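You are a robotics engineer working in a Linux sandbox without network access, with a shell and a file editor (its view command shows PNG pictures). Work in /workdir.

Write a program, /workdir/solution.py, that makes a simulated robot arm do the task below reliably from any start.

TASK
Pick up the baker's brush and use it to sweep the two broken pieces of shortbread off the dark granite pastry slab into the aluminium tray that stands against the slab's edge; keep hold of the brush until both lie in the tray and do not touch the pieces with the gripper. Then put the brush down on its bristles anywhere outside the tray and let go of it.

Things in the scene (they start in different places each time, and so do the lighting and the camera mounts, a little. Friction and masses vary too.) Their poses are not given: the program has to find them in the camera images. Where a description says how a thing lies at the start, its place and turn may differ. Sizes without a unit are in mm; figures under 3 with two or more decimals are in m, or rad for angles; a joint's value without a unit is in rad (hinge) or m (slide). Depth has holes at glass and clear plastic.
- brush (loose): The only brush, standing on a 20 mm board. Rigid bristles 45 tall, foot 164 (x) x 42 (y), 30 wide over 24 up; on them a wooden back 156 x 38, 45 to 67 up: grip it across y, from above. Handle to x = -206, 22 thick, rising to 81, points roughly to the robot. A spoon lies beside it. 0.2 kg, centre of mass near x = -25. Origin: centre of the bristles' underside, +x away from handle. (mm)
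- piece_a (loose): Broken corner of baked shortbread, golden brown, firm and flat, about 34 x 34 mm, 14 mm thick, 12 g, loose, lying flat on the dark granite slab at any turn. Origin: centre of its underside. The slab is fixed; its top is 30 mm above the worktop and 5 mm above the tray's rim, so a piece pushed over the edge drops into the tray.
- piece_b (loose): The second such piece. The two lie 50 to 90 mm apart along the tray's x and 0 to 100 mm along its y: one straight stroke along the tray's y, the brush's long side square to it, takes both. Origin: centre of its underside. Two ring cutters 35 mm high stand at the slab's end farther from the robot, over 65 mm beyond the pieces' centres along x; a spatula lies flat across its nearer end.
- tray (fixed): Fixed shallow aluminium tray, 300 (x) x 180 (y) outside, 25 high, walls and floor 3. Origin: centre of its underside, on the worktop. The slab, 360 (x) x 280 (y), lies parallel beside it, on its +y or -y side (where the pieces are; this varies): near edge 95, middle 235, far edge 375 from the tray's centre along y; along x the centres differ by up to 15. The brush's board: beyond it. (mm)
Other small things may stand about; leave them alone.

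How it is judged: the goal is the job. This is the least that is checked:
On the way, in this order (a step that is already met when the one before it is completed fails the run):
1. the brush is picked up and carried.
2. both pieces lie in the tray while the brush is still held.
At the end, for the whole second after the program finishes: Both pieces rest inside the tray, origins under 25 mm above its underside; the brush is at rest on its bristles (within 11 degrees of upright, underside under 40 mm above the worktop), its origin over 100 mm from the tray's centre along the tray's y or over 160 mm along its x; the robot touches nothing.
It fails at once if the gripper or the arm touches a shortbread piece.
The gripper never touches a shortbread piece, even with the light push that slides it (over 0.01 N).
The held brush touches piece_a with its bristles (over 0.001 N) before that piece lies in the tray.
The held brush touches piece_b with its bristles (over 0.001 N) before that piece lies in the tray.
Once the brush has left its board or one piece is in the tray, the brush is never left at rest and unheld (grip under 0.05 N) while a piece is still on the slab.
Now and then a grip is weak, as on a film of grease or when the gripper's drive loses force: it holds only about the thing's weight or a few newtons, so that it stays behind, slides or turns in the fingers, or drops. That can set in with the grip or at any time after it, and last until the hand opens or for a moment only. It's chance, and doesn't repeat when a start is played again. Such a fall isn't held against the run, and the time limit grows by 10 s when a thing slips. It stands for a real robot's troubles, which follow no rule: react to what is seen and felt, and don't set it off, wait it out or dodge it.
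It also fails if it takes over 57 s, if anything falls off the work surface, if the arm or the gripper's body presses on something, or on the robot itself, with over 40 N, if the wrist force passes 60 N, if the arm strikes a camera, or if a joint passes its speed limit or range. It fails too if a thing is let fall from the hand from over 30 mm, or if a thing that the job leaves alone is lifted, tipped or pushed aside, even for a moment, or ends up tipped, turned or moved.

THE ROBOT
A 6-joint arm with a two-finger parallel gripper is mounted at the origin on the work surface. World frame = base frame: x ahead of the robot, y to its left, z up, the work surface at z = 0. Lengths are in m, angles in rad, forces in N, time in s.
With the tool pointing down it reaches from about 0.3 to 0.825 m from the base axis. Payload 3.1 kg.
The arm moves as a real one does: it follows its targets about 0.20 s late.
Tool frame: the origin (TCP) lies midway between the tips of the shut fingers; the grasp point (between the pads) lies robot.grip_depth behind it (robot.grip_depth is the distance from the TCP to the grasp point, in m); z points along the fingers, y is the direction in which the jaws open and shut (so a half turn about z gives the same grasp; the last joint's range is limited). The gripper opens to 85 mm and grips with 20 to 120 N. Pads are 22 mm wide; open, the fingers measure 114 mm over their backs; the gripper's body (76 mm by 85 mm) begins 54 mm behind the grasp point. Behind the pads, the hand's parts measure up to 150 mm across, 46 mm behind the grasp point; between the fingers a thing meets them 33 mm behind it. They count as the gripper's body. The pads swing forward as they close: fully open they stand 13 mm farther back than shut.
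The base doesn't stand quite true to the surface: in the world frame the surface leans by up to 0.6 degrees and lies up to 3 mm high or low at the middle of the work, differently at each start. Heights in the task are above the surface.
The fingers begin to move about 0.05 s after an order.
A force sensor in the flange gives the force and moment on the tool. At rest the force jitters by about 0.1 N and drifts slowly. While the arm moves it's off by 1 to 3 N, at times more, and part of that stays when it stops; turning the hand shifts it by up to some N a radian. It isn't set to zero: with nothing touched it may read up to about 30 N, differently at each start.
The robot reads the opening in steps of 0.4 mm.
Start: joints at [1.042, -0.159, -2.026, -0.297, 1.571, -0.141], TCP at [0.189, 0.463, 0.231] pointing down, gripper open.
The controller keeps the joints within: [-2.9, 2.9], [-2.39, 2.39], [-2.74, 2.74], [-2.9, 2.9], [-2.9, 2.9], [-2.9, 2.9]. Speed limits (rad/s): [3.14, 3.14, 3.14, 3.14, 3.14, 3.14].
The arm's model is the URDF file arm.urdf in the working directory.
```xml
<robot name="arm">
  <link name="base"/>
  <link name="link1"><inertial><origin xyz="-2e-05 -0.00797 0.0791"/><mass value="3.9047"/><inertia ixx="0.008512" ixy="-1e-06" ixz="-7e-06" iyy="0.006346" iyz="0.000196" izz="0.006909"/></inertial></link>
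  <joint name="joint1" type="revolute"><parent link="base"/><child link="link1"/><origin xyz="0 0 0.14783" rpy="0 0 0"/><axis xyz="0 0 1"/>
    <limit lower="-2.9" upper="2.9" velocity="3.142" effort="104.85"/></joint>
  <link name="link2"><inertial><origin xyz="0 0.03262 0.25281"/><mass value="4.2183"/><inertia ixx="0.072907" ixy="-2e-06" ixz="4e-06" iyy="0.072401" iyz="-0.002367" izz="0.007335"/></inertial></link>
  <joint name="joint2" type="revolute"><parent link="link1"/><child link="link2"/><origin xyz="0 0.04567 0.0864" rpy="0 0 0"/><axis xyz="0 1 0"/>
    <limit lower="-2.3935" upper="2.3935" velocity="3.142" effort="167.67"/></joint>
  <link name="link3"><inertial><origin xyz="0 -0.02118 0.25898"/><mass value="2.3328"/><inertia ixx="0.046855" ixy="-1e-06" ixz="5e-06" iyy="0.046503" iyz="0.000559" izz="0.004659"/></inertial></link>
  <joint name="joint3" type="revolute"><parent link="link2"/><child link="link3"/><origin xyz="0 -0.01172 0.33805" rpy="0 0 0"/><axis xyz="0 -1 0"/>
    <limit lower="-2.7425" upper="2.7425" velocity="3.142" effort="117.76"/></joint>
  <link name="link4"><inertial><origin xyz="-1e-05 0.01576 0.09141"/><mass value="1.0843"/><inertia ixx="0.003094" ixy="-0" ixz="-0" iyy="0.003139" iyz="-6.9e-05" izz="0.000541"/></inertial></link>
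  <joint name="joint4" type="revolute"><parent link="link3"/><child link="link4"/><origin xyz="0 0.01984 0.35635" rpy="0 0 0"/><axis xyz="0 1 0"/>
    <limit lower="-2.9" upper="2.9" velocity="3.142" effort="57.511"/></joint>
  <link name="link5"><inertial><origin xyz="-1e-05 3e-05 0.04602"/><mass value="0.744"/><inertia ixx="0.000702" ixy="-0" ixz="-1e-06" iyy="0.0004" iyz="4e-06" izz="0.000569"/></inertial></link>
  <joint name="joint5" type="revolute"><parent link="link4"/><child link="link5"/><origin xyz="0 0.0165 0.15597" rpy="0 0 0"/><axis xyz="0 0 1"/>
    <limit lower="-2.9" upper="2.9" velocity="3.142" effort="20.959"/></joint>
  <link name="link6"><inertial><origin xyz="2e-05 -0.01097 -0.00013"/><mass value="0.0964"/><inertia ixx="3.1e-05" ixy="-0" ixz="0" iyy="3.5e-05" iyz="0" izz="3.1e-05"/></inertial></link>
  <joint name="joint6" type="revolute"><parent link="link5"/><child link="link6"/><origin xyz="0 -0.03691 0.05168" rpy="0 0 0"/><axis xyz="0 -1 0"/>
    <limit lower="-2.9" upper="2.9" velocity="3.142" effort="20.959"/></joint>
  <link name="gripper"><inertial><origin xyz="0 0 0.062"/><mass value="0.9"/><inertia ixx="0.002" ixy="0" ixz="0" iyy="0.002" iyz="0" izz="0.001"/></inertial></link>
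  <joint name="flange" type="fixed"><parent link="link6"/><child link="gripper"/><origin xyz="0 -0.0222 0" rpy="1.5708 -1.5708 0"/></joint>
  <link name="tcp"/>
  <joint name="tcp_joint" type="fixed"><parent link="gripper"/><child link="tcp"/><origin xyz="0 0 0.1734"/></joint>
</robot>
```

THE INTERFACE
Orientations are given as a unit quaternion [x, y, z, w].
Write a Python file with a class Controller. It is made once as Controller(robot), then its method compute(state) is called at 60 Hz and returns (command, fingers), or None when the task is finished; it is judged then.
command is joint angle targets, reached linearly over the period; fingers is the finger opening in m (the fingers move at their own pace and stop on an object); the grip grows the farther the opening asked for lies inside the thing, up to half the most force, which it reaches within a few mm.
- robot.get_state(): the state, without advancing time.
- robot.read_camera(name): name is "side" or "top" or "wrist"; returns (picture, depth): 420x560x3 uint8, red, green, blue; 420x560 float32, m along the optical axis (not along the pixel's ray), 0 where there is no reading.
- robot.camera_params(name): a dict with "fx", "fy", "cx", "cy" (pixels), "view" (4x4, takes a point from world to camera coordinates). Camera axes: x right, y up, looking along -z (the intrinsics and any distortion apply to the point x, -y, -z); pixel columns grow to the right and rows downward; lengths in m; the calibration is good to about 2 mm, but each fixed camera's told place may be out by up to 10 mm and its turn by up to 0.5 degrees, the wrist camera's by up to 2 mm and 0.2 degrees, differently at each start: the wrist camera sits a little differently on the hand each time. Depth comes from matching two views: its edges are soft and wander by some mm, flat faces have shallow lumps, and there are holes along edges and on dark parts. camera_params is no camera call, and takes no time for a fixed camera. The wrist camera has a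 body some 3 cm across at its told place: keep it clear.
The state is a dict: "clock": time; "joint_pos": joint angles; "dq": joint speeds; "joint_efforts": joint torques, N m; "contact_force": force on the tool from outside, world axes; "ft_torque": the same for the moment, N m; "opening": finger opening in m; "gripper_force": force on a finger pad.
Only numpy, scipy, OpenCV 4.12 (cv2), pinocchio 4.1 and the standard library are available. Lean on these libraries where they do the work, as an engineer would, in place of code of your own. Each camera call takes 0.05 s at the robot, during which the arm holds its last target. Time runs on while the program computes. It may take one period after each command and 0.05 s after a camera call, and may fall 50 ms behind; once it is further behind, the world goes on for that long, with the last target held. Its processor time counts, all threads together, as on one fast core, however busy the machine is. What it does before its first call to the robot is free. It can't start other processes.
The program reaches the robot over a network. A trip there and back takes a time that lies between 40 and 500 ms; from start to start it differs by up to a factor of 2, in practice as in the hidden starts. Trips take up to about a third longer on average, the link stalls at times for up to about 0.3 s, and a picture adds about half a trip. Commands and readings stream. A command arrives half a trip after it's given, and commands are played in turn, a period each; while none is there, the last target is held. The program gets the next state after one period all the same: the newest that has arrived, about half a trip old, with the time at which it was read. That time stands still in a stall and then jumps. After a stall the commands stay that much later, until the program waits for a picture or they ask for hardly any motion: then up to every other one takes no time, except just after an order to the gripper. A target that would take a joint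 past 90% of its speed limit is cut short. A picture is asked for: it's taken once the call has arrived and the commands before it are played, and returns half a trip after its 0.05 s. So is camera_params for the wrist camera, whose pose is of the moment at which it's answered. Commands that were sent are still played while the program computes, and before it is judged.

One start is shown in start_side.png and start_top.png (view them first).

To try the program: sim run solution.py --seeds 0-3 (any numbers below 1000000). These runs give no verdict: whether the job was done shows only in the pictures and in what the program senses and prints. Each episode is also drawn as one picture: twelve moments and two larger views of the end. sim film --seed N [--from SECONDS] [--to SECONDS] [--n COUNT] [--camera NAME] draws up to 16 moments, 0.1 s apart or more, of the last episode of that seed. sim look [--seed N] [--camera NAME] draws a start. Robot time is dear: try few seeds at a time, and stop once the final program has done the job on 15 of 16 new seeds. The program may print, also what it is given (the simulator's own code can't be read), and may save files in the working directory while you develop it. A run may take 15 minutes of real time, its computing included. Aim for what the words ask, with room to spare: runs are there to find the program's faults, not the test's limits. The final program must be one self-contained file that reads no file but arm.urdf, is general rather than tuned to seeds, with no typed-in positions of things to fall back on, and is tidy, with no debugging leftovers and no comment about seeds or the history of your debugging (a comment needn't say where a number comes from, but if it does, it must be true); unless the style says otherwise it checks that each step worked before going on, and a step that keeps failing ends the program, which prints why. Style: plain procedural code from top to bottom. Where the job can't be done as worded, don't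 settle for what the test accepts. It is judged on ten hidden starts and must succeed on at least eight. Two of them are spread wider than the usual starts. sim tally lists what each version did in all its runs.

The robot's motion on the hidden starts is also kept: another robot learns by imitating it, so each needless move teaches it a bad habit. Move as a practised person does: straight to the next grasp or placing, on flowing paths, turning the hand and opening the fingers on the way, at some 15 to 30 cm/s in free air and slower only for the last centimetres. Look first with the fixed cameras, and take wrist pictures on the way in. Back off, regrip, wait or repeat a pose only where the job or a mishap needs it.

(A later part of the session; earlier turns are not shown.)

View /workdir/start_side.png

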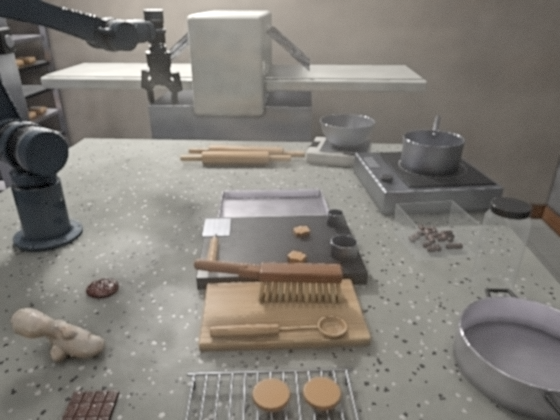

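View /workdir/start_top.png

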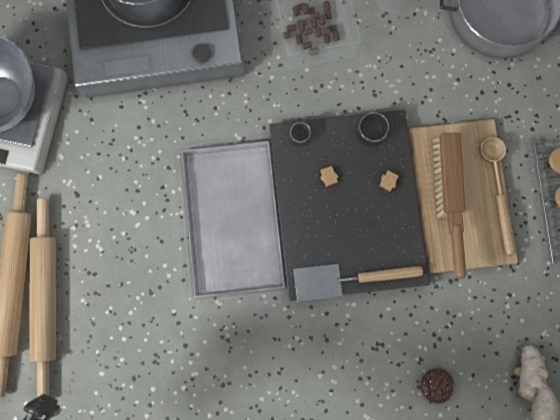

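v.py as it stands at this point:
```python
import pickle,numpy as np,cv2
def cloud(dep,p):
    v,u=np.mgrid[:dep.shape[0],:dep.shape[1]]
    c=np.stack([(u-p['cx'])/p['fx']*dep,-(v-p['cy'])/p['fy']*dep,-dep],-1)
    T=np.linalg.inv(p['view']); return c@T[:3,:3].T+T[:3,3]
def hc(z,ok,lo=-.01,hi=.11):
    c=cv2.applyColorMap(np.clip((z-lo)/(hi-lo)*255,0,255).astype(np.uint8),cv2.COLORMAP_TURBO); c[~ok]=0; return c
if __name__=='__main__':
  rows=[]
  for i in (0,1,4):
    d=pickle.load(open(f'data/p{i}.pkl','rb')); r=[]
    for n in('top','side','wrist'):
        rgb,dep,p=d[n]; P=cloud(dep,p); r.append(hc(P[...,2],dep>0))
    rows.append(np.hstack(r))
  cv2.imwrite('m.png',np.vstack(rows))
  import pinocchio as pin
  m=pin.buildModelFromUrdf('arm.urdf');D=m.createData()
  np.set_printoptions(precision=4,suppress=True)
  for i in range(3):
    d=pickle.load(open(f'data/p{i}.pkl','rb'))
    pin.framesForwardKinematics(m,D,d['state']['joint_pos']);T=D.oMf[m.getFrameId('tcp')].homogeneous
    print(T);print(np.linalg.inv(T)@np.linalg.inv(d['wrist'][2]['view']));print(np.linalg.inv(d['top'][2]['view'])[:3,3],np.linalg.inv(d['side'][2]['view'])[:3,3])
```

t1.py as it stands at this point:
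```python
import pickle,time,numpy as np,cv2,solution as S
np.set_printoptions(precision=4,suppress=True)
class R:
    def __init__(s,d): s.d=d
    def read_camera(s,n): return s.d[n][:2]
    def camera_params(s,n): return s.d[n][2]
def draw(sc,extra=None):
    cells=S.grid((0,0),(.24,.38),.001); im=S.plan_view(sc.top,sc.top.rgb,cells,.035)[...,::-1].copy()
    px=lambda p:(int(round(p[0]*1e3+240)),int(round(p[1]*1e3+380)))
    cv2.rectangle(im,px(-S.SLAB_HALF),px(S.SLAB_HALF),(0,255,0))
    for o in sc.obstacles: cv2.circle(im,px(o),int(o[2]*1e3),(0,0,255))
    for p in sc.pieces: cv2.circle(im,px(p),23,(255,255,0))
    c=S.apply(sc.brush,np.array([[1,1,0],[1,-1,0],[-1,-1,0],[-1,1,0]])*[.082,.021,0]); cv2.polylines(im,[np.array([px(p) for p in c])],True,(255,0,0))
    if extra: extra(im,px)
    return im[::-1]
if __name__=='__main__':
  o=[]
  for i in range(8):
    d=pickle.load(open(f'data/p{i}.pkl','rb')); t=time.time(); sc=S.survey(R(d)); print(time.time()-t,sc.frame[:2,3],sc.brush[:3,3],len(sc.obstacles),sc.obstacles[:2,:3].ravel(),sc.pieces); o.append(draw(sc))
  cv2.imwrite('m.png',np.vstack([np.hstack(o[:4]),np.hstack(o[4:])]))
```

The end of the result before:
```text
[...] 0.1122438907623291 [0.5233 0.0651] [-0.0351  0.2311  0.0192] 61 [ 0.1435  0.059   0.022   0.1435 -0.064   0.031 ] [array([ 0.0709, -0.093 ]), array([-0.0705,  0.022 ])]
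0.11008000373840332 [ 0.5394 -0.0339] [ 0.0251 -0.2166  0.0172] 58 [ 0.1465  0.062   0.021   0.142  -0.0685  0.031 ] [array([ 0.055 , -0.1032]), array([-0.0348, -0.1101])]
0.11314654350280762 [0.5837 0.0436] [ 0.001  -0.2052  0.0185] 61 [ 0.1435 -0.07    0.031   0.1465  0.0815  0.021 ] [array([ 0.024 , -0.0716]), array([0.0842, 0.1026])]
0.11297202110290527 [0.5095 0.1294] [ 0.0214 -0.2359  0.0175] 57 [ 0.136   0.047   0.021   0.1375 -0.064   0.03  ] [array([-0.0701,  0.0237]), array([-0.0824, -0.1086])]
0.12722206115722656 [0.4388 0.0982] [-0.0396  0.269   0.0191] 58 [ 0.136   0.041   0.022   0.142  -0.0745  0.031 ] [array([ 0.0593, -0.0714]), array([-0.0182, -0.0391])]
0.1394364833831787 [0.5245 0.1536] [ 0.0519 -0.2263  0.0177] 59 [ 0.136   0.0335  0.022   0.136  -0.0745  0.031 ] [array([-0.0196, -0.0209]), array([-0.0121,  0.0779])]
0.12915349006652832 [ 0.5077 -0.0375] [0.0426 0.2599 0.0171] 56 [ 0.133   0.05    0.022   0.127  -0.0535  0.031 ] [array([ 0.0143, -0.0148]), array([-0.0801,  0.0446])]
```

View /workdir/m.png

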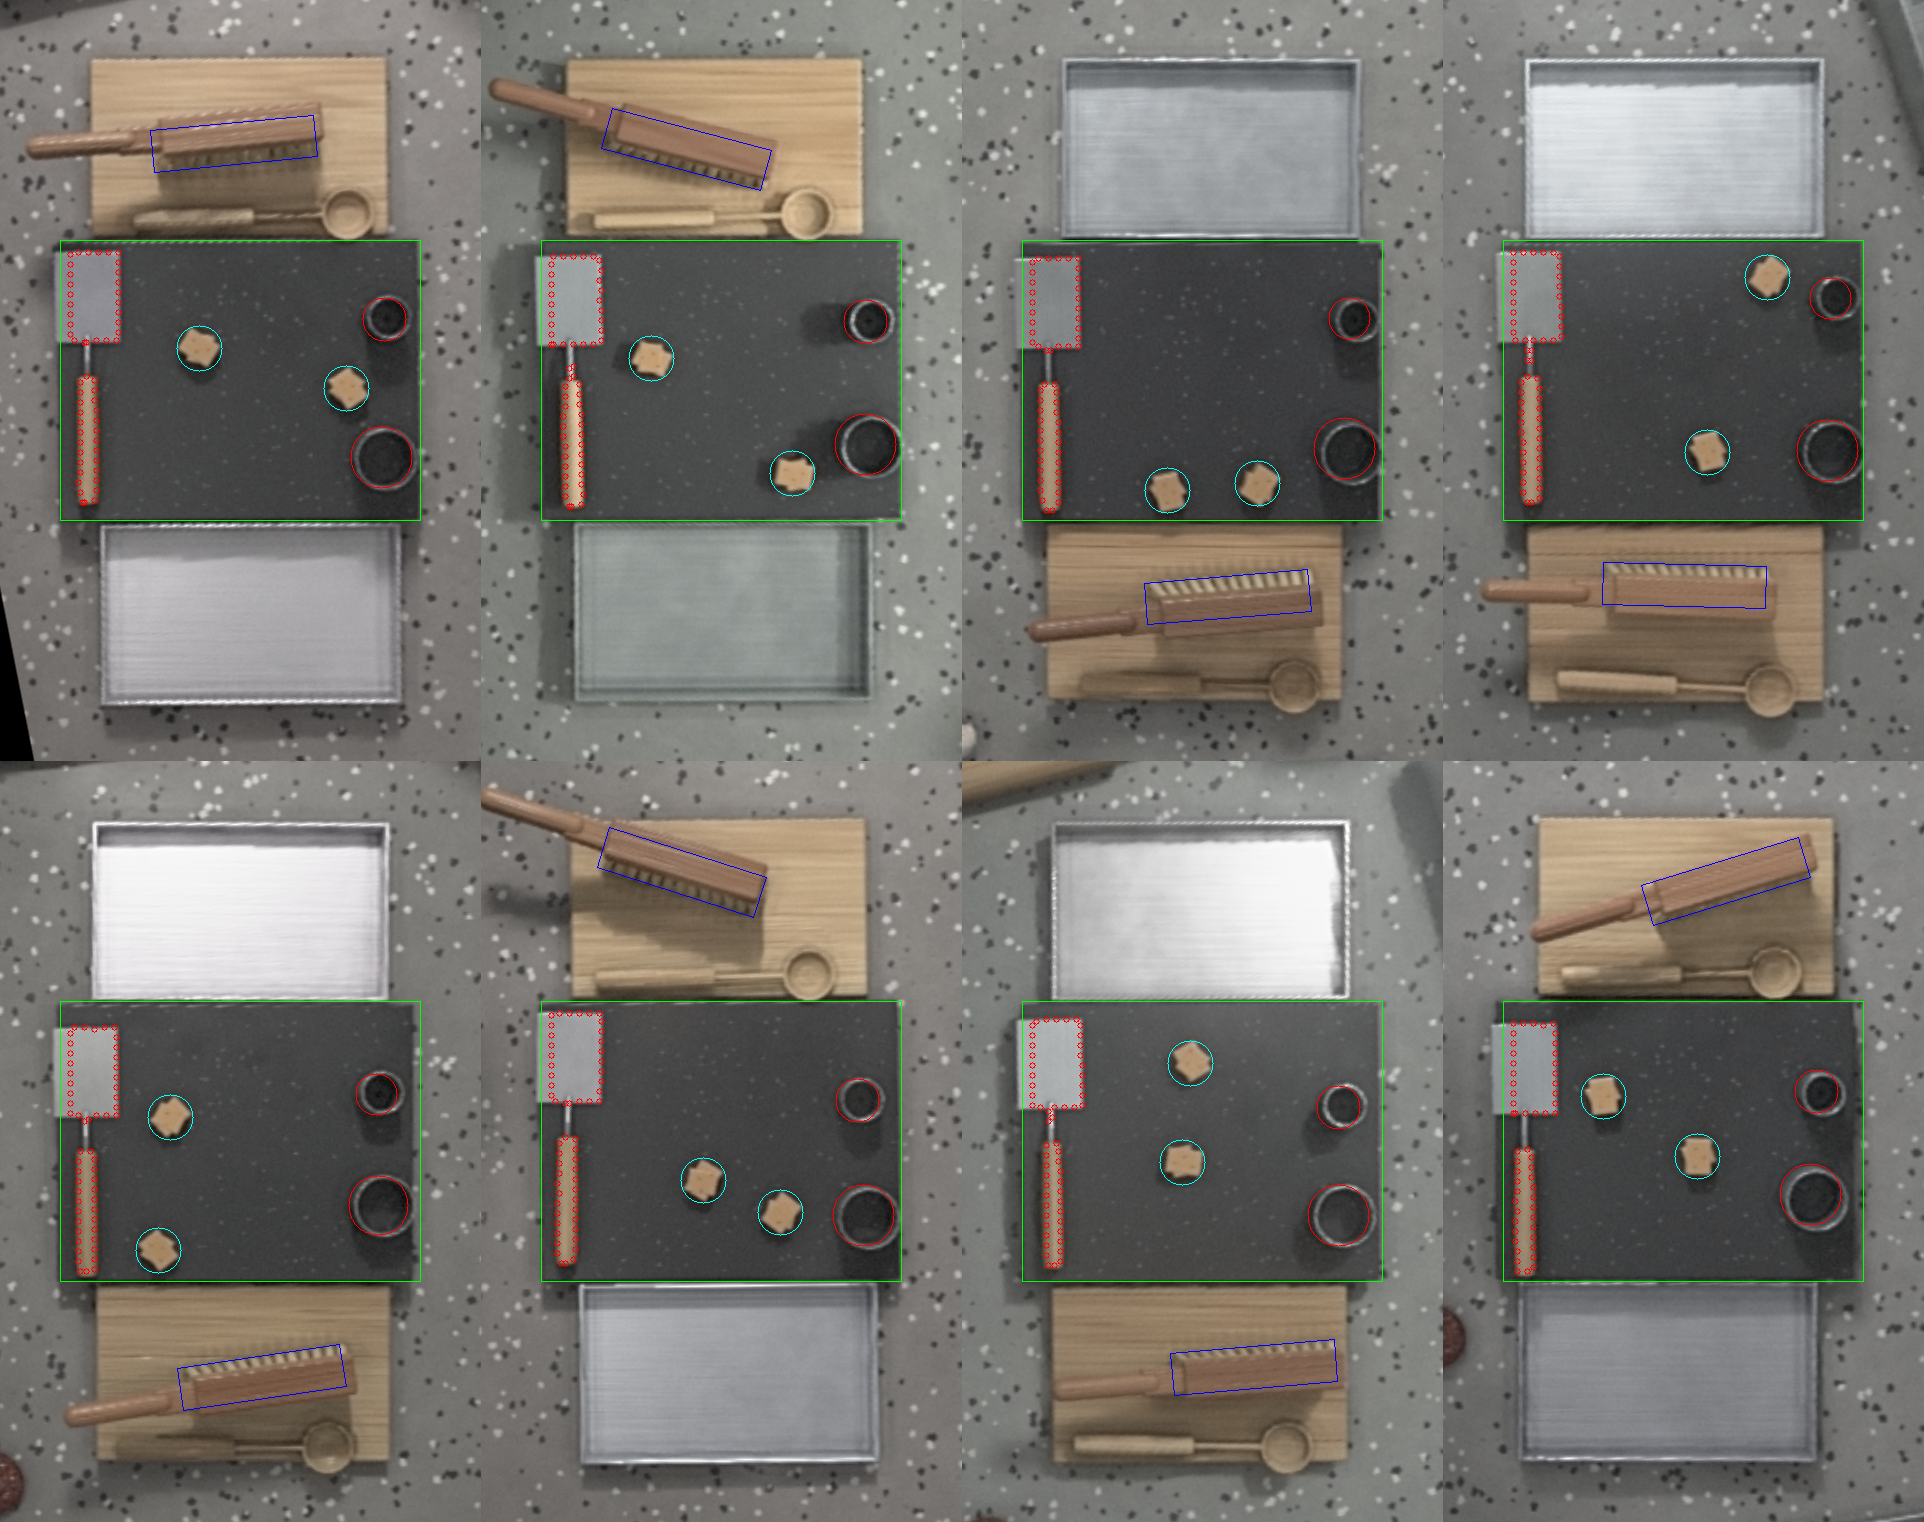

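```bash
cd /workdir; cp solution.py base.py; cat > motion.py <<'E'


# ---------------------------------------------------------------- moving the arm

RAMP = 0.35


def make_arm(robot):
    model = pin.buildModelFromUrdf("arm.urdf")
    state = robot.get_state()
    arm = SimpleNamespace(robot=robot, model=model, data=model.createData(), tcp=model.getFrameId("tcp"),
                          state=state, joints=np.array(state["joint_pos"]), fingers=0.085)
    arm.target = hand_pose(arm, arm.joints)
    arm.lens = robot.camera_params("wrist")
    arm.mount = np.linalg.inv(arm.lens["view"] @ hand_pose(arm, robot.get_state()["joint_pos"]))
    return arm


def hand_pose(arm, joints):
    pin.framesForwardKinematics(arm.model, arm.data, np.asarray(joints))
    return arm.data.oMf[arm.tcp].homogeneous.copy()


def aim(arm, target):
    joints = arm.joints
    for _ in range(3):
        now = hand_pose(arm, joints)
        error = np.r_[target[:3, 3] - now[:3, 3], pin.log3(target[:3, :3] @ now[:3, :3].T)]
        jacobian = pin.computeFrameJacobian(arm.model, arm.data, joints, arm.tcp, pin.LOCAL_WORLD_ALIGNED)
        joints = joints + jacobian.T @ np.linalg.solve(jacobian @ jacobian.T + 1e-5 * np.eye(6), error)
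    arm.joints, arm.target = joints, target


def ramped(t):
    u = np.clip(t / RAMP, 0, 1)
    return RAMP * (u ** 3 - u ** 4 / 2) + max(t - RAMP, 0)


def glide(arm, legs):
    origin = last = arm.target
    parts, start, end = [], 0.0, 0.0
    for goal, speed, pause in legs:
        shift, turn = goal[:3, 3] - last[:3, 3], pin.log3(goal[:3, :3] @ last[:3, :3].T)
        cruise = max(np.linalg.norm(shift) / speed, np.linalg.norm(turn) / 1.2, PERIOD)
        parts.append((start, cruise, shift, turn))
        end = start + cruise + RAMP
        start, last = start + cruise + pause, goal
    for t in np.arange(PERIOD, end + PERIOD, PERIOD):
        target = origin.copy()
        for start, cruise, shift, turn in parts:
            share = (ramped(t - start) - ramped(t - start - cruise)) / cruise
            target[:3, 3] += share * shift
            target[:3, :3] = pin.exp3(share * turn) @ target[:3, :3]
        aim(arm, target)
        yield

def trial(robot, arm):
    sc=survey(robot)
    hold=np.diag([1.,-1,-1,1]); hold[:3,3]=GRASP_POINT-(0,0,robot.grip_depth)
    up=lambda dz,dx=0: sc.frame@sc.brush@pose(dx,0,dz)@hold
    yield from glide(arm,[(up(.16,-.02),.28,0)])
    robot.read_camera('wrist'); robot.get_state(); robot.camera_params('wrist'); robot.get_state()
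    for _ in range(50): yield
    rgb,dep=robot.read_camera('wrist'); st=robot.get_state()
    H=hand_pose(arm,st['joint_pos']); shot=SimpleNamespace(rgb=rgb,depth=dep,params=arm.lens,place=np.linalg.inv(sc.frame)@H@arm.mount)
    old=sc.brush; sc.brush=find_brush(shot,1); print(old[:3,3],yaw_of(old),sc.brush[:3,3],yaw_of(sc.brush))
    arm.fingers=.065
    yield from glide(arm,[(up(.03),.25,0),(up(0),.08,0)])
    for _ in range(40): yield
    arm.fingers=.025
    for _ in range(50): yield
    robot.read_camera('wrist');robot.get_state()
    yield from glide(arm,[(up(.035),.15,0)])
    for _ in range(30): yield
    robot.read_camera('wrist');robot.get_state();robot.read_camera('top')
    yield from glide(arm,[(up(0),.05,0)])
    for _ in range(30): yield
    arm.fingers=.065
    for _ in range(30): yield
    yield from glide(arm,[(up(.06),.2,0)])

class Controller:
    def __init__(self, robot):
        self.arm = make_arm(robot)
        self.steps = trial(robot, self.arm)
    def compute(self, state):
        self.arm.state = state
        try: next(self.steps)
        except StopIteration: return None
        return self.arm.joints, self.arm.fingers
E
cat > footer.py <<'E'

import pickle as _pk, os as _os, time as _tm
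_Inner=Controller
class _Spy:
    def __init__(s,r,log): s.r=r; s.log=log; s.grip_depth=r.grip_depth
    def get_state(s): v=s.r.get_state(); s.log.append(('state',v)); return v
    def read_camera(s,n): v=s.r.read_camera(n); s.log.append(('cam',n,v)); return v
    def camera_params(s,n): v=s.r.camera_params(n); s.log.append(('par',n,v)); return v
class Controller:
    def __init__(s,robot):
        s.log=[]; s.c=_Inner(_Spy(robot,s.log))
    def compute(s,state):
        s.log.append(('in',state)); o=None
        try: o=s.c.compute(state)
        finally:
            s.log.append(('out',None if o is None else (np.array(o[0]),o[1])))
            if o is None:
                n=f'/workdir/logs/l{len(_os.listdir("/workdir/logs"))}.pkl'; _pk.dump(s.log,open(n,'wb')); print(n)
        return o
E
mkdir -p logs; cat base.py motion.py footer.py > dev.py; sim run dev.py --seeds 88
```

```text
seed 88: ran (11.09 s, 0.12 s of it while the program computed)
  peaks (forces smoothed over 0.04 s; joint_speed as a share of its limit): {'wrist_N': 4.3, 'joint_speed': 0.22}
  printed:
    [-0.02096475  0.24736963  0.01957025] 0.0710312208611397 [-0.0299258   0.24707803  0.02234126] 0.08467807912912911
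    /workdir/logs/l0.pkl
seed 88 drawn, picture: /workdir/pics/film_9_88.png
1 run
```

```bash
cd /workdir; cat > lg.py <<'E'
import pickle,sys,numpy as np,cv2,pinocchio as pin
np.set_printoptions(precision=4,suppress=True,linewidth=200)
m=pin.buildModelFromUrdf('arm.urdf');D=m.createData()
def fk(q): pin.framesForwardKinematics(m,D,np.array(q));return D.oMf[m.getFrameId('tcp')].homogeneous.copy()
def load(n): return pickle.load(open(f'logs/l{n}.pkl','rb'))
if __name__=='__main__':
  L=load(sys.argv[1]); ev=int(sys.argv[2]); k=0; f0=None
  lo,hi=(float(sys.argv[3]),float(sys.argv[4])) if len(sys.argv)>3 else (0,99)
  st={'clock':0}
  for e in L:
    if e[0]=='in':
        st=e[1]
        if f0 is None:f0=st['contact_force']
    if not lo<=st['clock']<=hi: continue
    if e[0]=='out' and e[1]:
        k+=1
        if k%ev==0: print(f"{st['clock']:.3f}",(fk(e[1][0])[:3,3]*1e3).round(1),(fk(st['joint_pos'])[:3,3]*1e3).round(1),(st['contact_force']-f0).round(1),e[1][1],round(st['opening'],4),round(st['gripper_force'],1))
    elif e[0]=='state': print('state',e[1]['clock'],fk(e[1]['joint_pos'])[:3,3])
    elif e[0] in('cam','par'): print(e[0],e[1])
E
python3 lg.py 0 5; python3 - <<'E'
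from lg import *; from v import *
L=load(0); par=[e[2] for e in L if e[0]=='par' and e[1]=='wrist'][0]; st=[e[1] for e in L if e[0]=='state'][1]
M=np.linalg.inv(par['view']@fk(st['joint_pos'])); o=[];h=[]
for i,e in enumerate(L):
    if e[0]=='cam' and e[1]=='wrist':
        p=dict(par); p['view']=np.linalg.inv(fk(L[i+1][1]['joint_pos'])@M); P=cloud(e[2][1],p); o.append(e[2][0][...,::-1]); h.append(hc(P[...,2],e[2][1]>0))
top=[e[2][0][...,::-1] for e in L if e[0]=='cam' and e[1]=='top']
cv2.imwrite('m.png',np.vstack([np.hstack(o[1:]),np.hstack(h[1:]),np.hstack([o[0]]+top)]))
E
```

View /workdir/m.png

```text
state 0.0 [0.1877 0.4616 0.2296]
par wrist
state 0.025 [0.1877 0.4616 0.2296]
par top
cam top
0.283 [188.7 461.1 229.5] [187.7 461.6 229.7] [-0.1  0.5  0.1] 0.085 0.0853 0.0
0.367 [194.9 458.1 229.2] [187.7 461.6 229.7] [-0.1  0.1  0.2] 0.085 0.085 0.0
0.450 [208.4 451.7 228.6] [187.7 461.6 229.7] [-0.2 -0.3  0.1] 0.085 0.085 0.0
0.533 [227.7 442.6 227.7] [188.6 461.2 229.7] [-0.7  0.1 -0.6] 0.085 0.085 0.0
0.617 [248.8 432.6 226.7] [197.2 457.7 230.4] [-0.8  0.4 -0.7] 0.085 0.085 0.0
0.700 [269.8 422.6 225.7] [211.  451.5 230.3] [-0.7  0.5 -0.3] 0.085 0.085 0.0
0.775 [290.9 412.6 224.8] [226.5 444.3 230.5] [-0.7  0.8 -1.6] 0.085 0.085 0.0
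0.858 [312.  402.7 223.8] [245.6 435.4 231. ] [-1.   1.   0.5] 0.085 0.085 0.0
0.942 [333.  392.7 222.8] [265.  424.9 228.2] [-0.1 -0.5 -0. ] 0.085 0.085 0.0
1.025 [354.1 382.7 221.8] [285.3 414.9 226.5] [-0.8 -0.4 -0.5] 0.085 0.085 0.0
1.117 [375.2 372.7 220.9] [308.3 404.3 225.7] [ 0.  -0.5 -0.2] 0.085 0.085 0.0
1.200 [396.2 362.7 219.9] [329.2 394.6 224.8] [ 0.2 -2.1 -0.2] 0.085 0.085 0.0
1.275 [417.3 352.7 218.9] [348.1 385.8 223.9] [ 0.  -0.4  0.2] 0.085 0.085 0.0
1.367 [437.2 343.3 218. ] [371.2 375.  222.9] [-0.7 -1.3 -0. ] 0.085 0.085 0.0
1.450 [451.8 336.4 217.3] [392.2 365.2 222. ] [-1.1 -1.3 -0.8] 0.085 0.085 0.0
1.517 [459.3 332.8 216.9] [408.7 357.4 221.3] [-0.9 -1.1 -0.4] 0.085 0.085 0.0
1.617 [460.9 332.1 216.9] [431.3 345.8 220.2] [-1.7 -0.6  0.3] 0.085 0.085 0.0
cam wrist
state 1.775 [0.4541 0.3326 0.219 ]
par wrist
state 1.825 [0.4569 0.3316 0.2186]
1.892 [460.9 332.1 216.9] [459.1 330.8 218. ] [-2.  -1.5  0.5] 0.085 0.085 0.0
1.967 [460.9 332.1 216.9] [460.1 330.8 217.6] [-1.3 -1.5  0. ] 0.085 0.085 0.0
2.050 [460.9 332.1 216.9] [460.5 331.4 217.3] [-1.6 -1.4 -0. ] 0.085 0.085 0.0
2.142 [460.9 332.1 216.9] [460.7 331.7 217.1] [-1.5 -1.8  0.1] 0.085 0.085 0.0
2.217 [460.9 332.1 216.9] [460.7 331.8 217. ] [-1.5 -1.5  0.4] 0.085 0.085 0.0
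2.308 [460.9 332.1 216.9] [460.8 331.9 216.9] [-1.5 -1.6  0.2] 0.085 0.085 0.0
2.383 [460.9 332.1 216.9] [460.8 332.  216.9] [-1.4 -1.5 -0.2] 0.085 0.085 0.0
2.475 [460.9 332.1 216.9] [460.8 332.1 216.9] [-1.  -1.6  0.3] 0.085 0.085 0.0
2.558 [460.9 332.1 216.9] [460.8 332.1 216.9] [-1.6 -1.5  0.2] 0.085 0.085 0.0
2.633 [460.9 332.1 216.9] [460.8 332.1 216.9] [-1.3 -1.8  0.1] 0.085 0.085 0.0
cam wrist
state 2.8 [0.4608 0.3322 0.2169]
2.825 [460.9 332.1 216.3] [460.8 332.2 216.9] [-1.4 -1.4  0.1] 0.065 0.085 0.0
2.967 [461.4 332.1 211.5] [460.8 332.2 216.9] [-1.6 -1.4 -0. ] 0.065 0.085 0.0
3.058 [462.4 332.3 199.7] [460.9 332.2 216.9] [-1.3 -1.5  0.2] 0.065 0.0762 0.0
3.142 [463.9 332.5 181.5] [461.6 332.6 216.8] [-1.8 -1.8  0.6] 0.065 0.0655 0.0
3.233 [465.7 332.8 160.8] [464.2 333.9 215.5] [-1.1 -1.   2.4] 0.065 0.0652 0.0
3.317 [467.5 333.  140.1] [465.2 333.9 205.1] [-1.1 -1.2  1. ] 0.065 0.0652 0.0
3.392 [469.2 333.3 119.5] [466.4 334.1 191.4] [-2.2 -0.9  0.8] 0.065 0.0652 0.0
3.475 [470.7 333.5 101.5] [468.2 334.4 173.5] [-1.1 -1.7  0.9] 0.065 0.0652 0.0
3.558 [471.5 333.6  88.2] [470.  334.7 153.9] [-1.6 -1.9  0.7] 0.065 0.0652 0.0
3.642 [471.8 333.7  79.3] [471.6 334.8 134. ] [-2.  -2.2  0.1] 0.065 0.0652 0.0
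3.725 [471.8 333.7  72.5] [472.8 334.9 115.7] [-0.9 -1.1  0.1] 0.065 0.0652 0.0
3.808 [471.8 333.7  66.4] [473.6 334.9 100.7] [-1.3 -1.8 -0.7] 0.065 0.0652 0.0
3.892 [471.8 333.7  62. ] [474.1 334.9  89.4] [-1.1 -1.4 -0.2] 0.065 0.0652 0.0
3.975 [471.8 333.7  60. ] [474.4 335.   80.7] [-1.9 -1.6  0.1] 0.065 0.0652 0.0
4.058 [471.8 333.7  59.6] [474.  334.7  73.1] [-0.7 -1.3 -0.2] 0.065 0.0652 0.0
4.150 [471.8 333.7  59.6] [473.2 334.3  66.7] [-0.7 -0.7 -0.3] 0.065 0.0652 0.0
4.225 [471.8 333.7  59.6] [472.8 334.1  63.6] [-1.1 -1.9  0.1] 0.065 0.0652 0.0
4.317 [471.8 333.7  59.6] [472.5 333.9  61.6] [-1.1 -1.7  0.2] 0.065 0.0652 0.0
4.383 [471.8 333.7  59.6] [472.4 333.9  60.9] [-1.4 -1.9  0.4] 0.065 0.0652 0.0
4.475 [471.8 333.7  59.6] [472.3 333.8  60.4] [-1.3 -1.7  0.6] 0.065 0.0652 0.0
4.558 [471.8 333.7  59.6] [472.2 333.7  60.1] [-1.3 -1.3  0.6] 0.065 0.0652 0.0
4.650 [471.8 333.7  59.6] [472.1 333.7  60. ] [-1.3 -1.7  0.2] 0.065 0.0652 0.0
4.733 [471.8 333.7  59.6] [472.  333.7  59.9] [-1.3 -1.5  0.2] 0.065 0.0652 0.0
4.808 [471.8 333.7  59.6] [472.  333.6  59.8] [-0.9 -1.3  0.3] 0.025 0.0652 0.0
4.900 [471.8 333.7  59.6] [471.9 333.6  59.7] [-1.2 -1.5  0.2] 0.025 0.0613 0.0
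4.983 [471.8 333.7  59.6] [471.9 333.6  59.7] [-0.9 -1.2  0.2] 0.025 0.0495 0.0
5.067 [471.8 333.7  59.6] [471.8 334.4  60. ] [-4.3 -3.7  7.3] 0.025 0.0373 50.9
5.150 [471.8 333.7  59.6] [471.6 334.7  60. ] [-1.9 -1.8  3.5] 0.025 0.037 63.2
5.233 [471.8 333.7  59.6] [471.6 334.7  60. ] [-0.9 -1.5  1.5] 0.025 0.037 62.8
5.300 [471.8 333.7  59.6] [471.6 334.7  60. ] [-0.9 -1.6  1.3] 0.025 0.037 62.8
5.400 [471.8 333.7  59.6] [471.6 334.7  60. ] [-1.1 -1.6  1.8] 0.025 0.037 62.8
5.475 [471.8 333.7  59.6] [471.6 334.7  60. ] [-1.  -1.5  1.5] 0.025 0.037 62.8
5.567 [471.8 333.7  59.6] [471.6 334.7  60. ] [-0.6 -1.3  1.3] 0.025 0.037 62.7
cam wrist
state 5.7167 [0.4716 0.3347 0.06  ]
5.767 [471.8 333.7  60. ] [471.6 334.7  60.1] [-0.5 -1.2  1.7] 0.025 0.037 62.8
5.850 [471.8 333.7  62.9] [471.6 334.7  60.1] [-0.7 -1.2  1.3] 0.025 0.037 62.8
5.933 [471.8 333.7  70. ] [471.6 334.7  60.1] [-0.6 -0.8  1.3] 0.025 0.037 62.8
6.008 [471.8 333.7  80.3] [471.5 334.5  60. ] [ 0.5 -1.   5. ] 0.025 0.037 63.2
6.100 [471.8 333.7  89.1] [469.2 333.   60.4] [-1.  -1.  -1.2] 0.025 0.037 62.6
6.175 [471.8 333.7  93.6] [467.  331.9  63.9] [-1.2 -1.7 -3.3] 0.025 0.037 62.3
6.267 [471.8 333.7  94.6] [468.  332.3  74.1] [-1.  -1.3 -2.1] 0.025 0.037 62.3
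6.350 [471.8 333.7  94.6] [470.1 333.   83.8] [-1.  -1.3 -1.6] 0.025 0.037 62.3
6.425 [471.8 333.7  94.6] [470.9 333.2  88.8] [-0.8 -1.3 -1.2] 0.025 0.037 62.3
6.517 [471.8 333.7  94.6] [471.1 333.2  91.6] [-1.5 -1.  -1.9] 0.025 0.037 62.3
6.600 [471.8 333.7  94.6] [471.3 333.2  92.8] [-1.  -1.  -2.5] 0.025 0.037 62.3
6.683 [471.8 333.7  94.6] [471.4 333.2  93.5] [-1.1 -1.4 -2.4] 0.025 0.037 62.3
6.758 [471.8 333.7  94.6] [471.5 333.3  93.9] [-1.5 -1.5 -2.3] 0.025 0.037 62.3
cam wrist
state 6.9167 [0.4717 0.3334 0.0943]
cam top
7.092 [471.8 333.7  94.5] [471.8 333.5  94.5] [-1.2 -1.3 -2.3] 0.025 0.037 62.3
7.167 [471.8 333.7  93.6] [471.9 333.5  94.5] [-1.  -1.2 -2.6] 0.025 0.037 62.3
7.250 [471.8 333.7  91.2] [471.9 333.5  94.5] [-1.1 -1.4 -2.5] 0.025 0.037 62.3
7.333 [471.8 333.7  87.5] [471.9 333.5  94.6] [-0.9 -1.2 -2.8] 0.025 0.037 62.3
7.425 [471.8 333.7  83.4] [472.  333.6  94.6] [-1.5 -1.5 -3.3] 0.025 0.037 62.3
7.500 [471.8 333.7  79.2] [473.5 334.4  95. ] [-1.6 -1.3 -1.8] 0.025 0.037 62.3
7.592 [471.8 333.7  75.1] [474.6 335.   91.9] [-0.5 -0.6 -1.8] 0.025 0.037 62.3
7.675 [471.8 333.7  70.9] [474.3 334.8  87.1] [-1.1 -1.2 -1.8] 0.025 0.037 62.3
7.758 [471.8 333.7  66.7] [473.3 334.3  81.3] [-0.9 -2.1 -2. ] 0.025 0.037 62.3
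7.842 [471.8 333.7  63.1] [472.9 334.   76.4] [-1.  -1.3 -1.6] 0.025 0.037 62.3
7.925 [471.8 333.7  60.7] [472.5 333.9  71.8] [-0.5 -2.  -2.1] 0.025 0.037 62.3
8.008 [471.8 333.7  59.8] [472.2 333.7  67.6] [-1.  -1.4 -2.5] 0.025 0.037 62.3
8.092 [471.8 333.7  59.6] [472.1 333.6  64.1] [-0.9 -1.9 -1.4] 0.025 0.037 62.3
8.167 [471.8 333.7  59.6] [471.9 333.7  62. ] [-1.2 -1.7 -2.2] 0.025 0.037 62.3
8.250 [471.8 333.7  59.6] [471.9 333.7  60.8] [-1.6 -1.5 -2.1] 0.025 0.037 62.3
8.342 [471.8 333.7  59.6] [471.9 333.7  60.2] [-1.1 -1.7 -1.9] 0.025 0.037 62.3
8.425 [471.8 333.7  59.6] [472.  333.7  60.1] [-1.2 -1.6 -1.2] 0.025 0.037 62.3
8.500 [471.8 333.7  59.6] [472.1 333.8  60.1] [-1.5 -1.4 -0.6] 0.025 0.037 62.3
8.592 [471.8 333.7  59.6] [472.1 333.8  60.1] [-1.5 -1.6 -0. ] 0.065 0.037 62.3
8.667 [471.8 333.7  59.6] [472.1 333.8  60.1] [-1.6 -1.9  0.1] 0.065 0.037 62.4
8.758 [471.8 333.7  59.6] [472.1 333.8  60.1] [-1.1 -1.4  0.8] 0.065 0.0453 0.0
8.842 [471.8 333.7  59.6] [472.1 333.8  60. ] [-1.4 -1.5  0.3] 0.065 0.0575 0.0
8.917 [471.8 333.7  59.6] [472.1 333.8  60.1] [-1.1 -1.3  0.2] 0.065 0.0648 0.0
9.008 [471.8 333.7  59.6] [472.1 333.8  60.1] [-0.7 -1.3  0.2] 0.065 0.0652 0.0
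9.083 [471.8 333.7  59.6] [472.1 333.8  60. ] [-1.4 -1.6 -0.1] 0.065 0.0652 0.0
9.167 [471.8 333.7  61. ] [472.1 333.8  60.1] [-1.  -1.4 -0.1] 0.065 0.0652 0.0
9.250 [471.8 333.7  67.1] [472.1 333.8  60.1] [-1.  -1.6  0.1] 0.065 0.0652 0.0
9.342 [471.8 333.7  78.8] [472.1 333.8  60. ] [-1.1 -1.6  0.2] 0.065 0.0652 0.0
9.425 [471.8 333.7  94.5] [470.7 333.   59.8] [-1.1 -1.7 -1. ] 0.065 0.0652 0.0
9.508 [471.8 333.7 108.2] [468.6 331.9  64.4] [-1.1 -1.4 -0.8] 0.065 0.0652 0.0
9.583 [471.8 333.7 116.5] [468.3 331.7  73.7] [-1.  -0.9 -0.7] 0.065 0.0652 0.0
9.667 [471.8 333.7 119.5] [469.1 332.2  87.1] [-1.1 -1.4 -0.2] 0.065 0.0652 0.0
```

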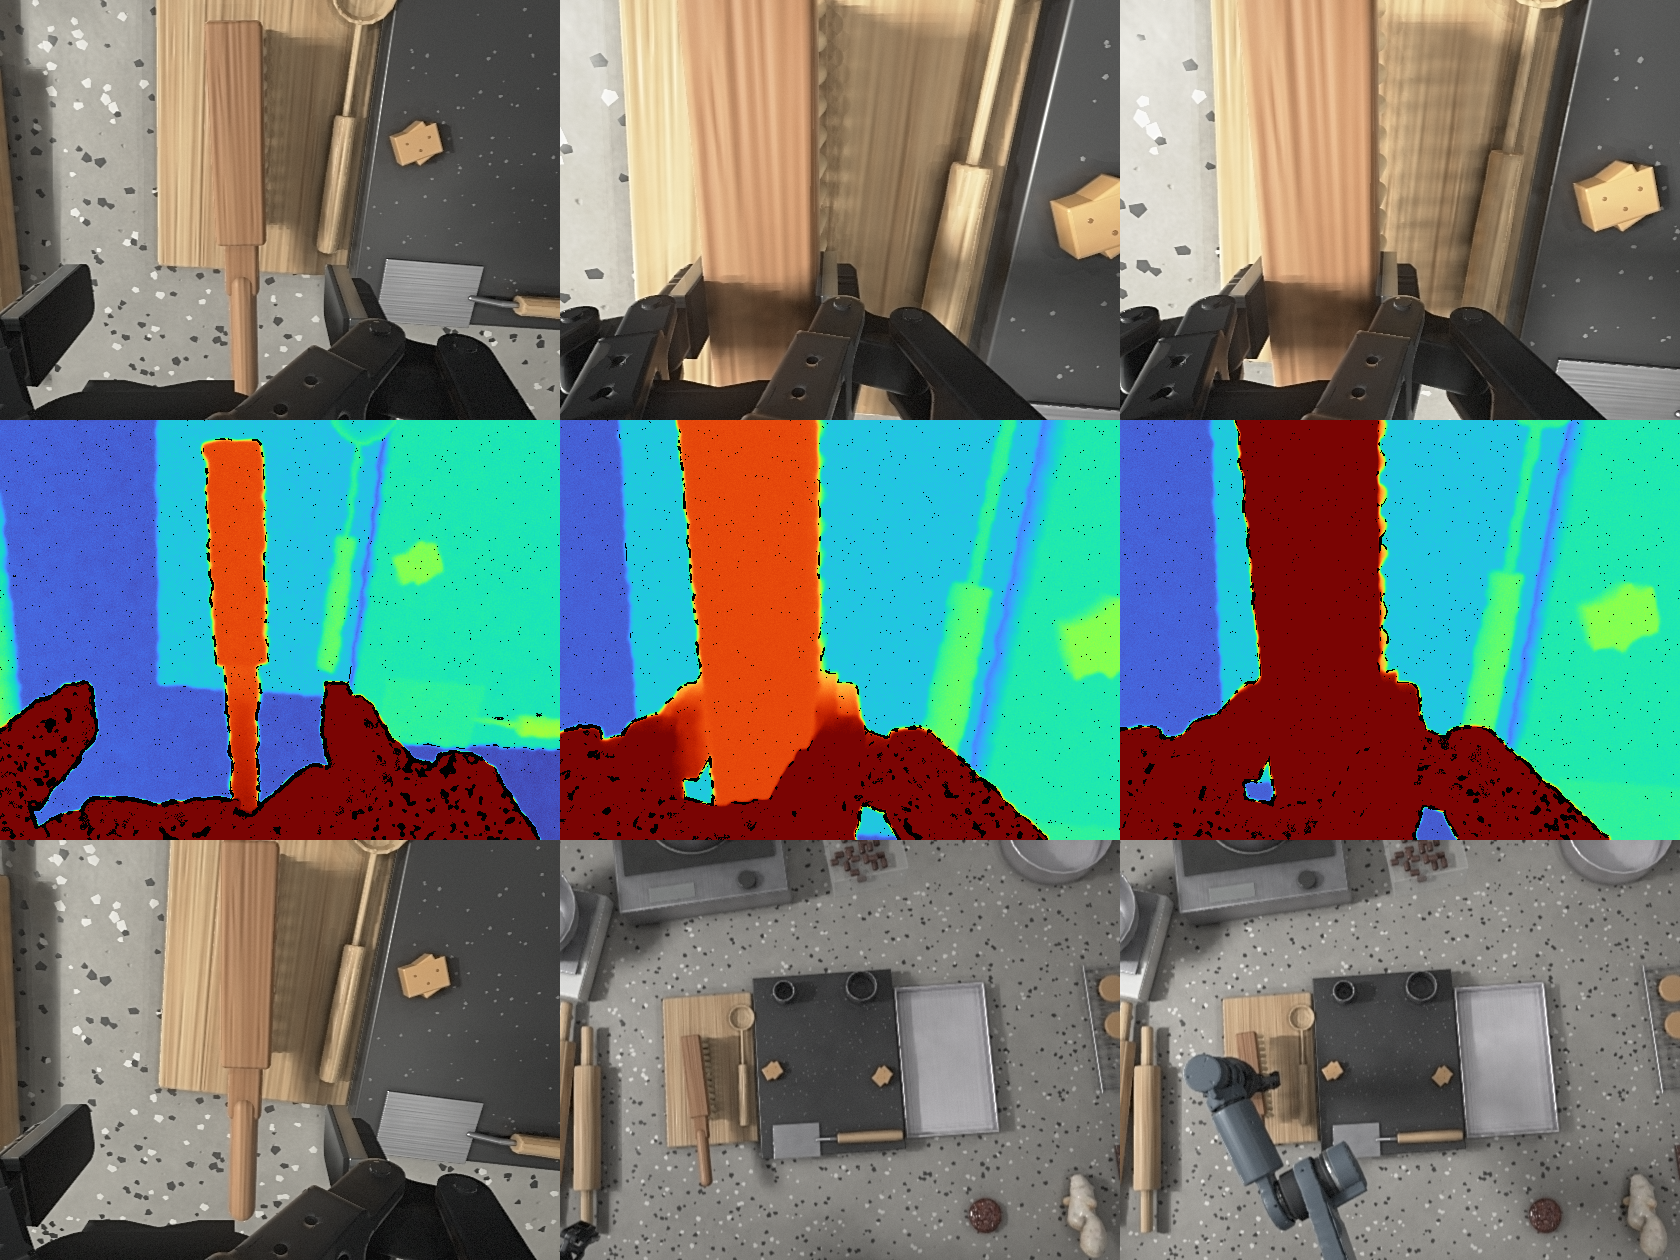

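```bash
cd /workdir; cat > an.py <<'E'
from lg import *; import base as S
from types import SimpleNamespace as NS
from t1 import R
L=load(0); par=[e[2] for e in L if e[0]=='par' and e[1]=='wrist'][0]; st=[e[1] for e in L if e[0]=='state'][1]
M=np.linalg.inv(par['view']@fk(st['joint_pos']))
tp=[e[2] for e in L if e[0]=='par' and e[1]=='top'][0]; ti=[e[2] for e in L if e[0]=='cam' and e[1]=='top'][0]
sc=S.survey(R({'top':(*ti,tp)})); print(sc.pieces,sc.brush[:3,3])
for i,e in enumerate(L):
    if e[0]=='cam' and e[1]=='wrist':
        H=fk(L[i+1][1]['joint_pos'])
        sh=NS(rgb=e[2][0],depth=e[2][1],params=par,place=np.linalg.inv(sc.frame)@H@M)
        P=S.cloud(sh).reshape(-1,3);P=P[np.isfinite(P[:,2])]
        print('---',L[i+1][1]['clock'])
        for nm,m_ in dict(table=P[:,2]<.01,board=(abs(P[:,2]-.022)<.004)&(P[:,1]>.2),slab=(abs(P[:,2]-.033)<.004)&(P[:,1]<.13),back=(P[:,2]>.08)&(abs(P[:,1]-.25)<.012)&(P[:,0]>-.03)).items():
            q=P[m_]; pl=S.fit_level(q,(.004,.002)); print(nm,len(q),pl,q.mean(0), np.median(abs(q[:,:2]@pl[:2]+pl[2]-q[:,2])))
        q=P[(P[:,1]>.145)&(P[:,1]<.2)&(P[:,2]<.06)]
        print([ (round(x,2),np.percentile(q[abs(q[:,0]-x)<.01,2],99).round(4)) for x in np.arange(-.12,.13,.02) if (abs(q[:,0]-x)<.01).sum()>50])
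        print('pieces',S.find_pieces(sh,(0,0),S.SLAB_HALF,.046))
        try: b=S.find_brush(sh,1);print(b[:3,3],S.yaw_of(b))
        except Exception as x: pass
T=[];Q=[];C=[]
for e in L:
    if e[0]=='in': s=e[1]
    if e[0]=='out' and e[1]: T.append(s['clock']);Q.append(s['joint_pos']);C.append(e[1][0])
T,Q,C=map(np.array,(T,Q,C))
im=np.full((1200,1600,3),255,np.uint8)
for j in range(6):
    from scipy.optimize import least_squares
    def model(p):
        t=np.arange(0,T[-1],.002); c=np.interp(t-p[0],T,C[:,j]); 
        from scipy.signal import lfilter
        a=np.exp(-.002/p[1]); y=lfilter([1-a],[1,-a],c-c[0])+c[0]; return np.interp(T,t,y)
    r=least_squares(lambda p:model(p)-Q[:,j],[.15,.1]); print(j,r.x,abs(r.fun).max())
    e=Q[:,j]-model([.2,.08])
    for y,col in((e*1e4,(0,0,255)),(np.gradient(C[:,j])*60*150,(255,0,0))):
        cv2.polylines(im,[np.c_[T*160,100+200*j-y].astype(np.int32)],False,col)
    cv2.line(im,(0,100+200*j),(1600,100+200*j),(0,0,0))
cv2.imwrite('m.png',im)
E
python3 an.py
```

View /workdir/m.png

```text
[array([-0.016,  0.107]), array([-0.0402, -0.1043])] [-0.021   0.2474  0.0196]
--- 1.775
table 70004 [-0.0001  0.006   0.0004] [-0.1304  0.3216  0.0025] 0.0005763905072585953
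board 20448 [-0.0003  0.0046  0.0209] [-0.038   0.2741  0.0221] 0.0005994186526694333
slab 52549 [-0.0046  0.0092  0.0303] [-0.0473  0.0511  0.0311] 0.0006534824122491102
back 4767 [0.     0.0053 0.0877] [0.0149 0.2497 0.089 ] 0.0005245053274371553
[(np.float64(-0.12), np.float64(0.0412)), (np.float64(-0.1), np.float64(0.042)), (np.float64(-0.08), np.float64(0.0419)), (np.float64(-0.06), np.float64(0.0416)), (np.float64(-0.04), np.float64(0.0414)), (np.float64(-0.02), np.float64(0.0411)), (np.float64(0.0), np.float64(0.0402)), (np.float64(0.02), np.float64(0.0342)), (np.float64(0.04), np.float64(0.0348)), (np.float64(0.06), np.float64(0.0354)), (np.float64(0.08), np.float64(0.035))]
pieces [array([-0.0221,  0.1029]), array([-0.163 , -0.0309])]
[-0.0235  0.2429  0.0219] 0.05815431160911041
--- 2.8
table 66640 [-0.0018  0.0074  0.0005] [-0.1205  0.3292  0.0033] 0.0005691082753564928
board 23666 [-0.0013  0.0059  0.021 ] [-0.0296  0.2698  0.0226] 0.000567175122732036
slab 53696 [-0.0055  0.0102  0.0304] [-0.0459  0.0512  0.0314] 0.0006380946636221907
back 4456 [-0.0022  0.0151  0.0857] [0.0108 0.25   0.0894] 0.0005065856250228568
[(np.float64(-0.12), np.float64(0.0421)), (np.float64(-0.1), np.float64(0.0425)), (np.float64(-0.08), np.float64(0.0423)), (np.float64(-0.06), np.float64(0.0421)), (np.float64(-0.04), np.float64(0.0418)), (np.float64(-0.02), np.float64(0.0416)), (np.float64(0.0), np.float64(0.0369)), (np.float64(0.02), np.float64(0.0348)), (np.float64(0.04), np.float64(0.035)), (np.float64(0.06), np.float64(0.0358)), (np.float64(0.08), np.float64(0.0348))]
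pieces [array([-0.0251,  0.1073])]
[-0.0299  0.2471  0.0223] 0.08467807912912911
--- 5.7167
table 20637 [-0.0024 -0.0012  0.0037] [-0.0304  0.3474  0.0035] 0.00046467155636299544
board 34612 [-0.0021  0.0065  0.0211] [-0.0062  0.2598  0.0228] 0.00046151038163926884
slab 28857 [-0.0021  0.0072  0.0309] [-0.0481  0.1076  0.032 ] 0.00044701986458927506
back 20674 [-0.0011  0.0063  0.0883] [0.0077 0.25   0.0899] 0.0004262428815444211
[(np.float64(-0.1), np.float64(0.0558)), (np.float64(-0.08), np.float64(0.0485)), (np.float64(-0.06), np.float64(0.0426)), (np.float64(-0.04), np.float64(0.0421)), (np.float64(-0.02), np.float64(0.0417)), (np.float64(0.0), np.float64(0.0402)), (np.float64(0.02), np.float64(0.0358)), (np.float64(0.04), np.float64(0.0362)), (np.float64(0.06), np.float64(0.0361))]
pieces [array([-0.0247,  0.1153])]
--- 6.9167
table 30531 [-0.0017  0.0061  0.0013] [-0.0394  0.3517  0.0037] 0.0004844976788787583
board 21411 [-0.0019  0.0068  0.0211] [-0.005   0.2505  0.0228] 0.0004928484836694662
slab 42691 [-0.0063  0.0005  0.0316] [-0.0483  0.0922  0.0321] 0.0006353277303424651
back 20657 [-0.001   0.0022  0.1236] [0.0077 0.2499 0.1241] 0.0004208303720909523
[(np.float64(-0.1), np.float64(0.0469)), (np.float64(-0.08), np.float64(0.043)), (np.float64(-0.06), np.float64(0.0426)), (np.float64(-0.04), np.float64(0.0422)), (np.float64(-0.02), np.float64(0.0418)), (np.float64(0.0), np.float64(0.0401)), (np.float64(0.02), np.float64(0.0359)), (np.float64(0.04), np.float64(0.0361)), (np.float64(0.06), np.float64(0.0366))]
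pieces [array([-0.0236,  0.1087])]
0 [0.1681 0.0988] 0.0038954634086338924
1 [0.178  0.1115] 0.00479894037223233
2 [0.1668 0.1387] 0.010527907801437975
3 [0.156  0.1352] 0.008639402240105065
4 [0.7157 0.0004] 0.004662925169856447
5 [0.1413 0.123 ] 0.005642334190937182
scipy/optimize/_lsq/trf.py:527: RuntimeWarning: overflow encountered in dot
  cost_new = 0.5 * np.dot(f_new, f_new)
```

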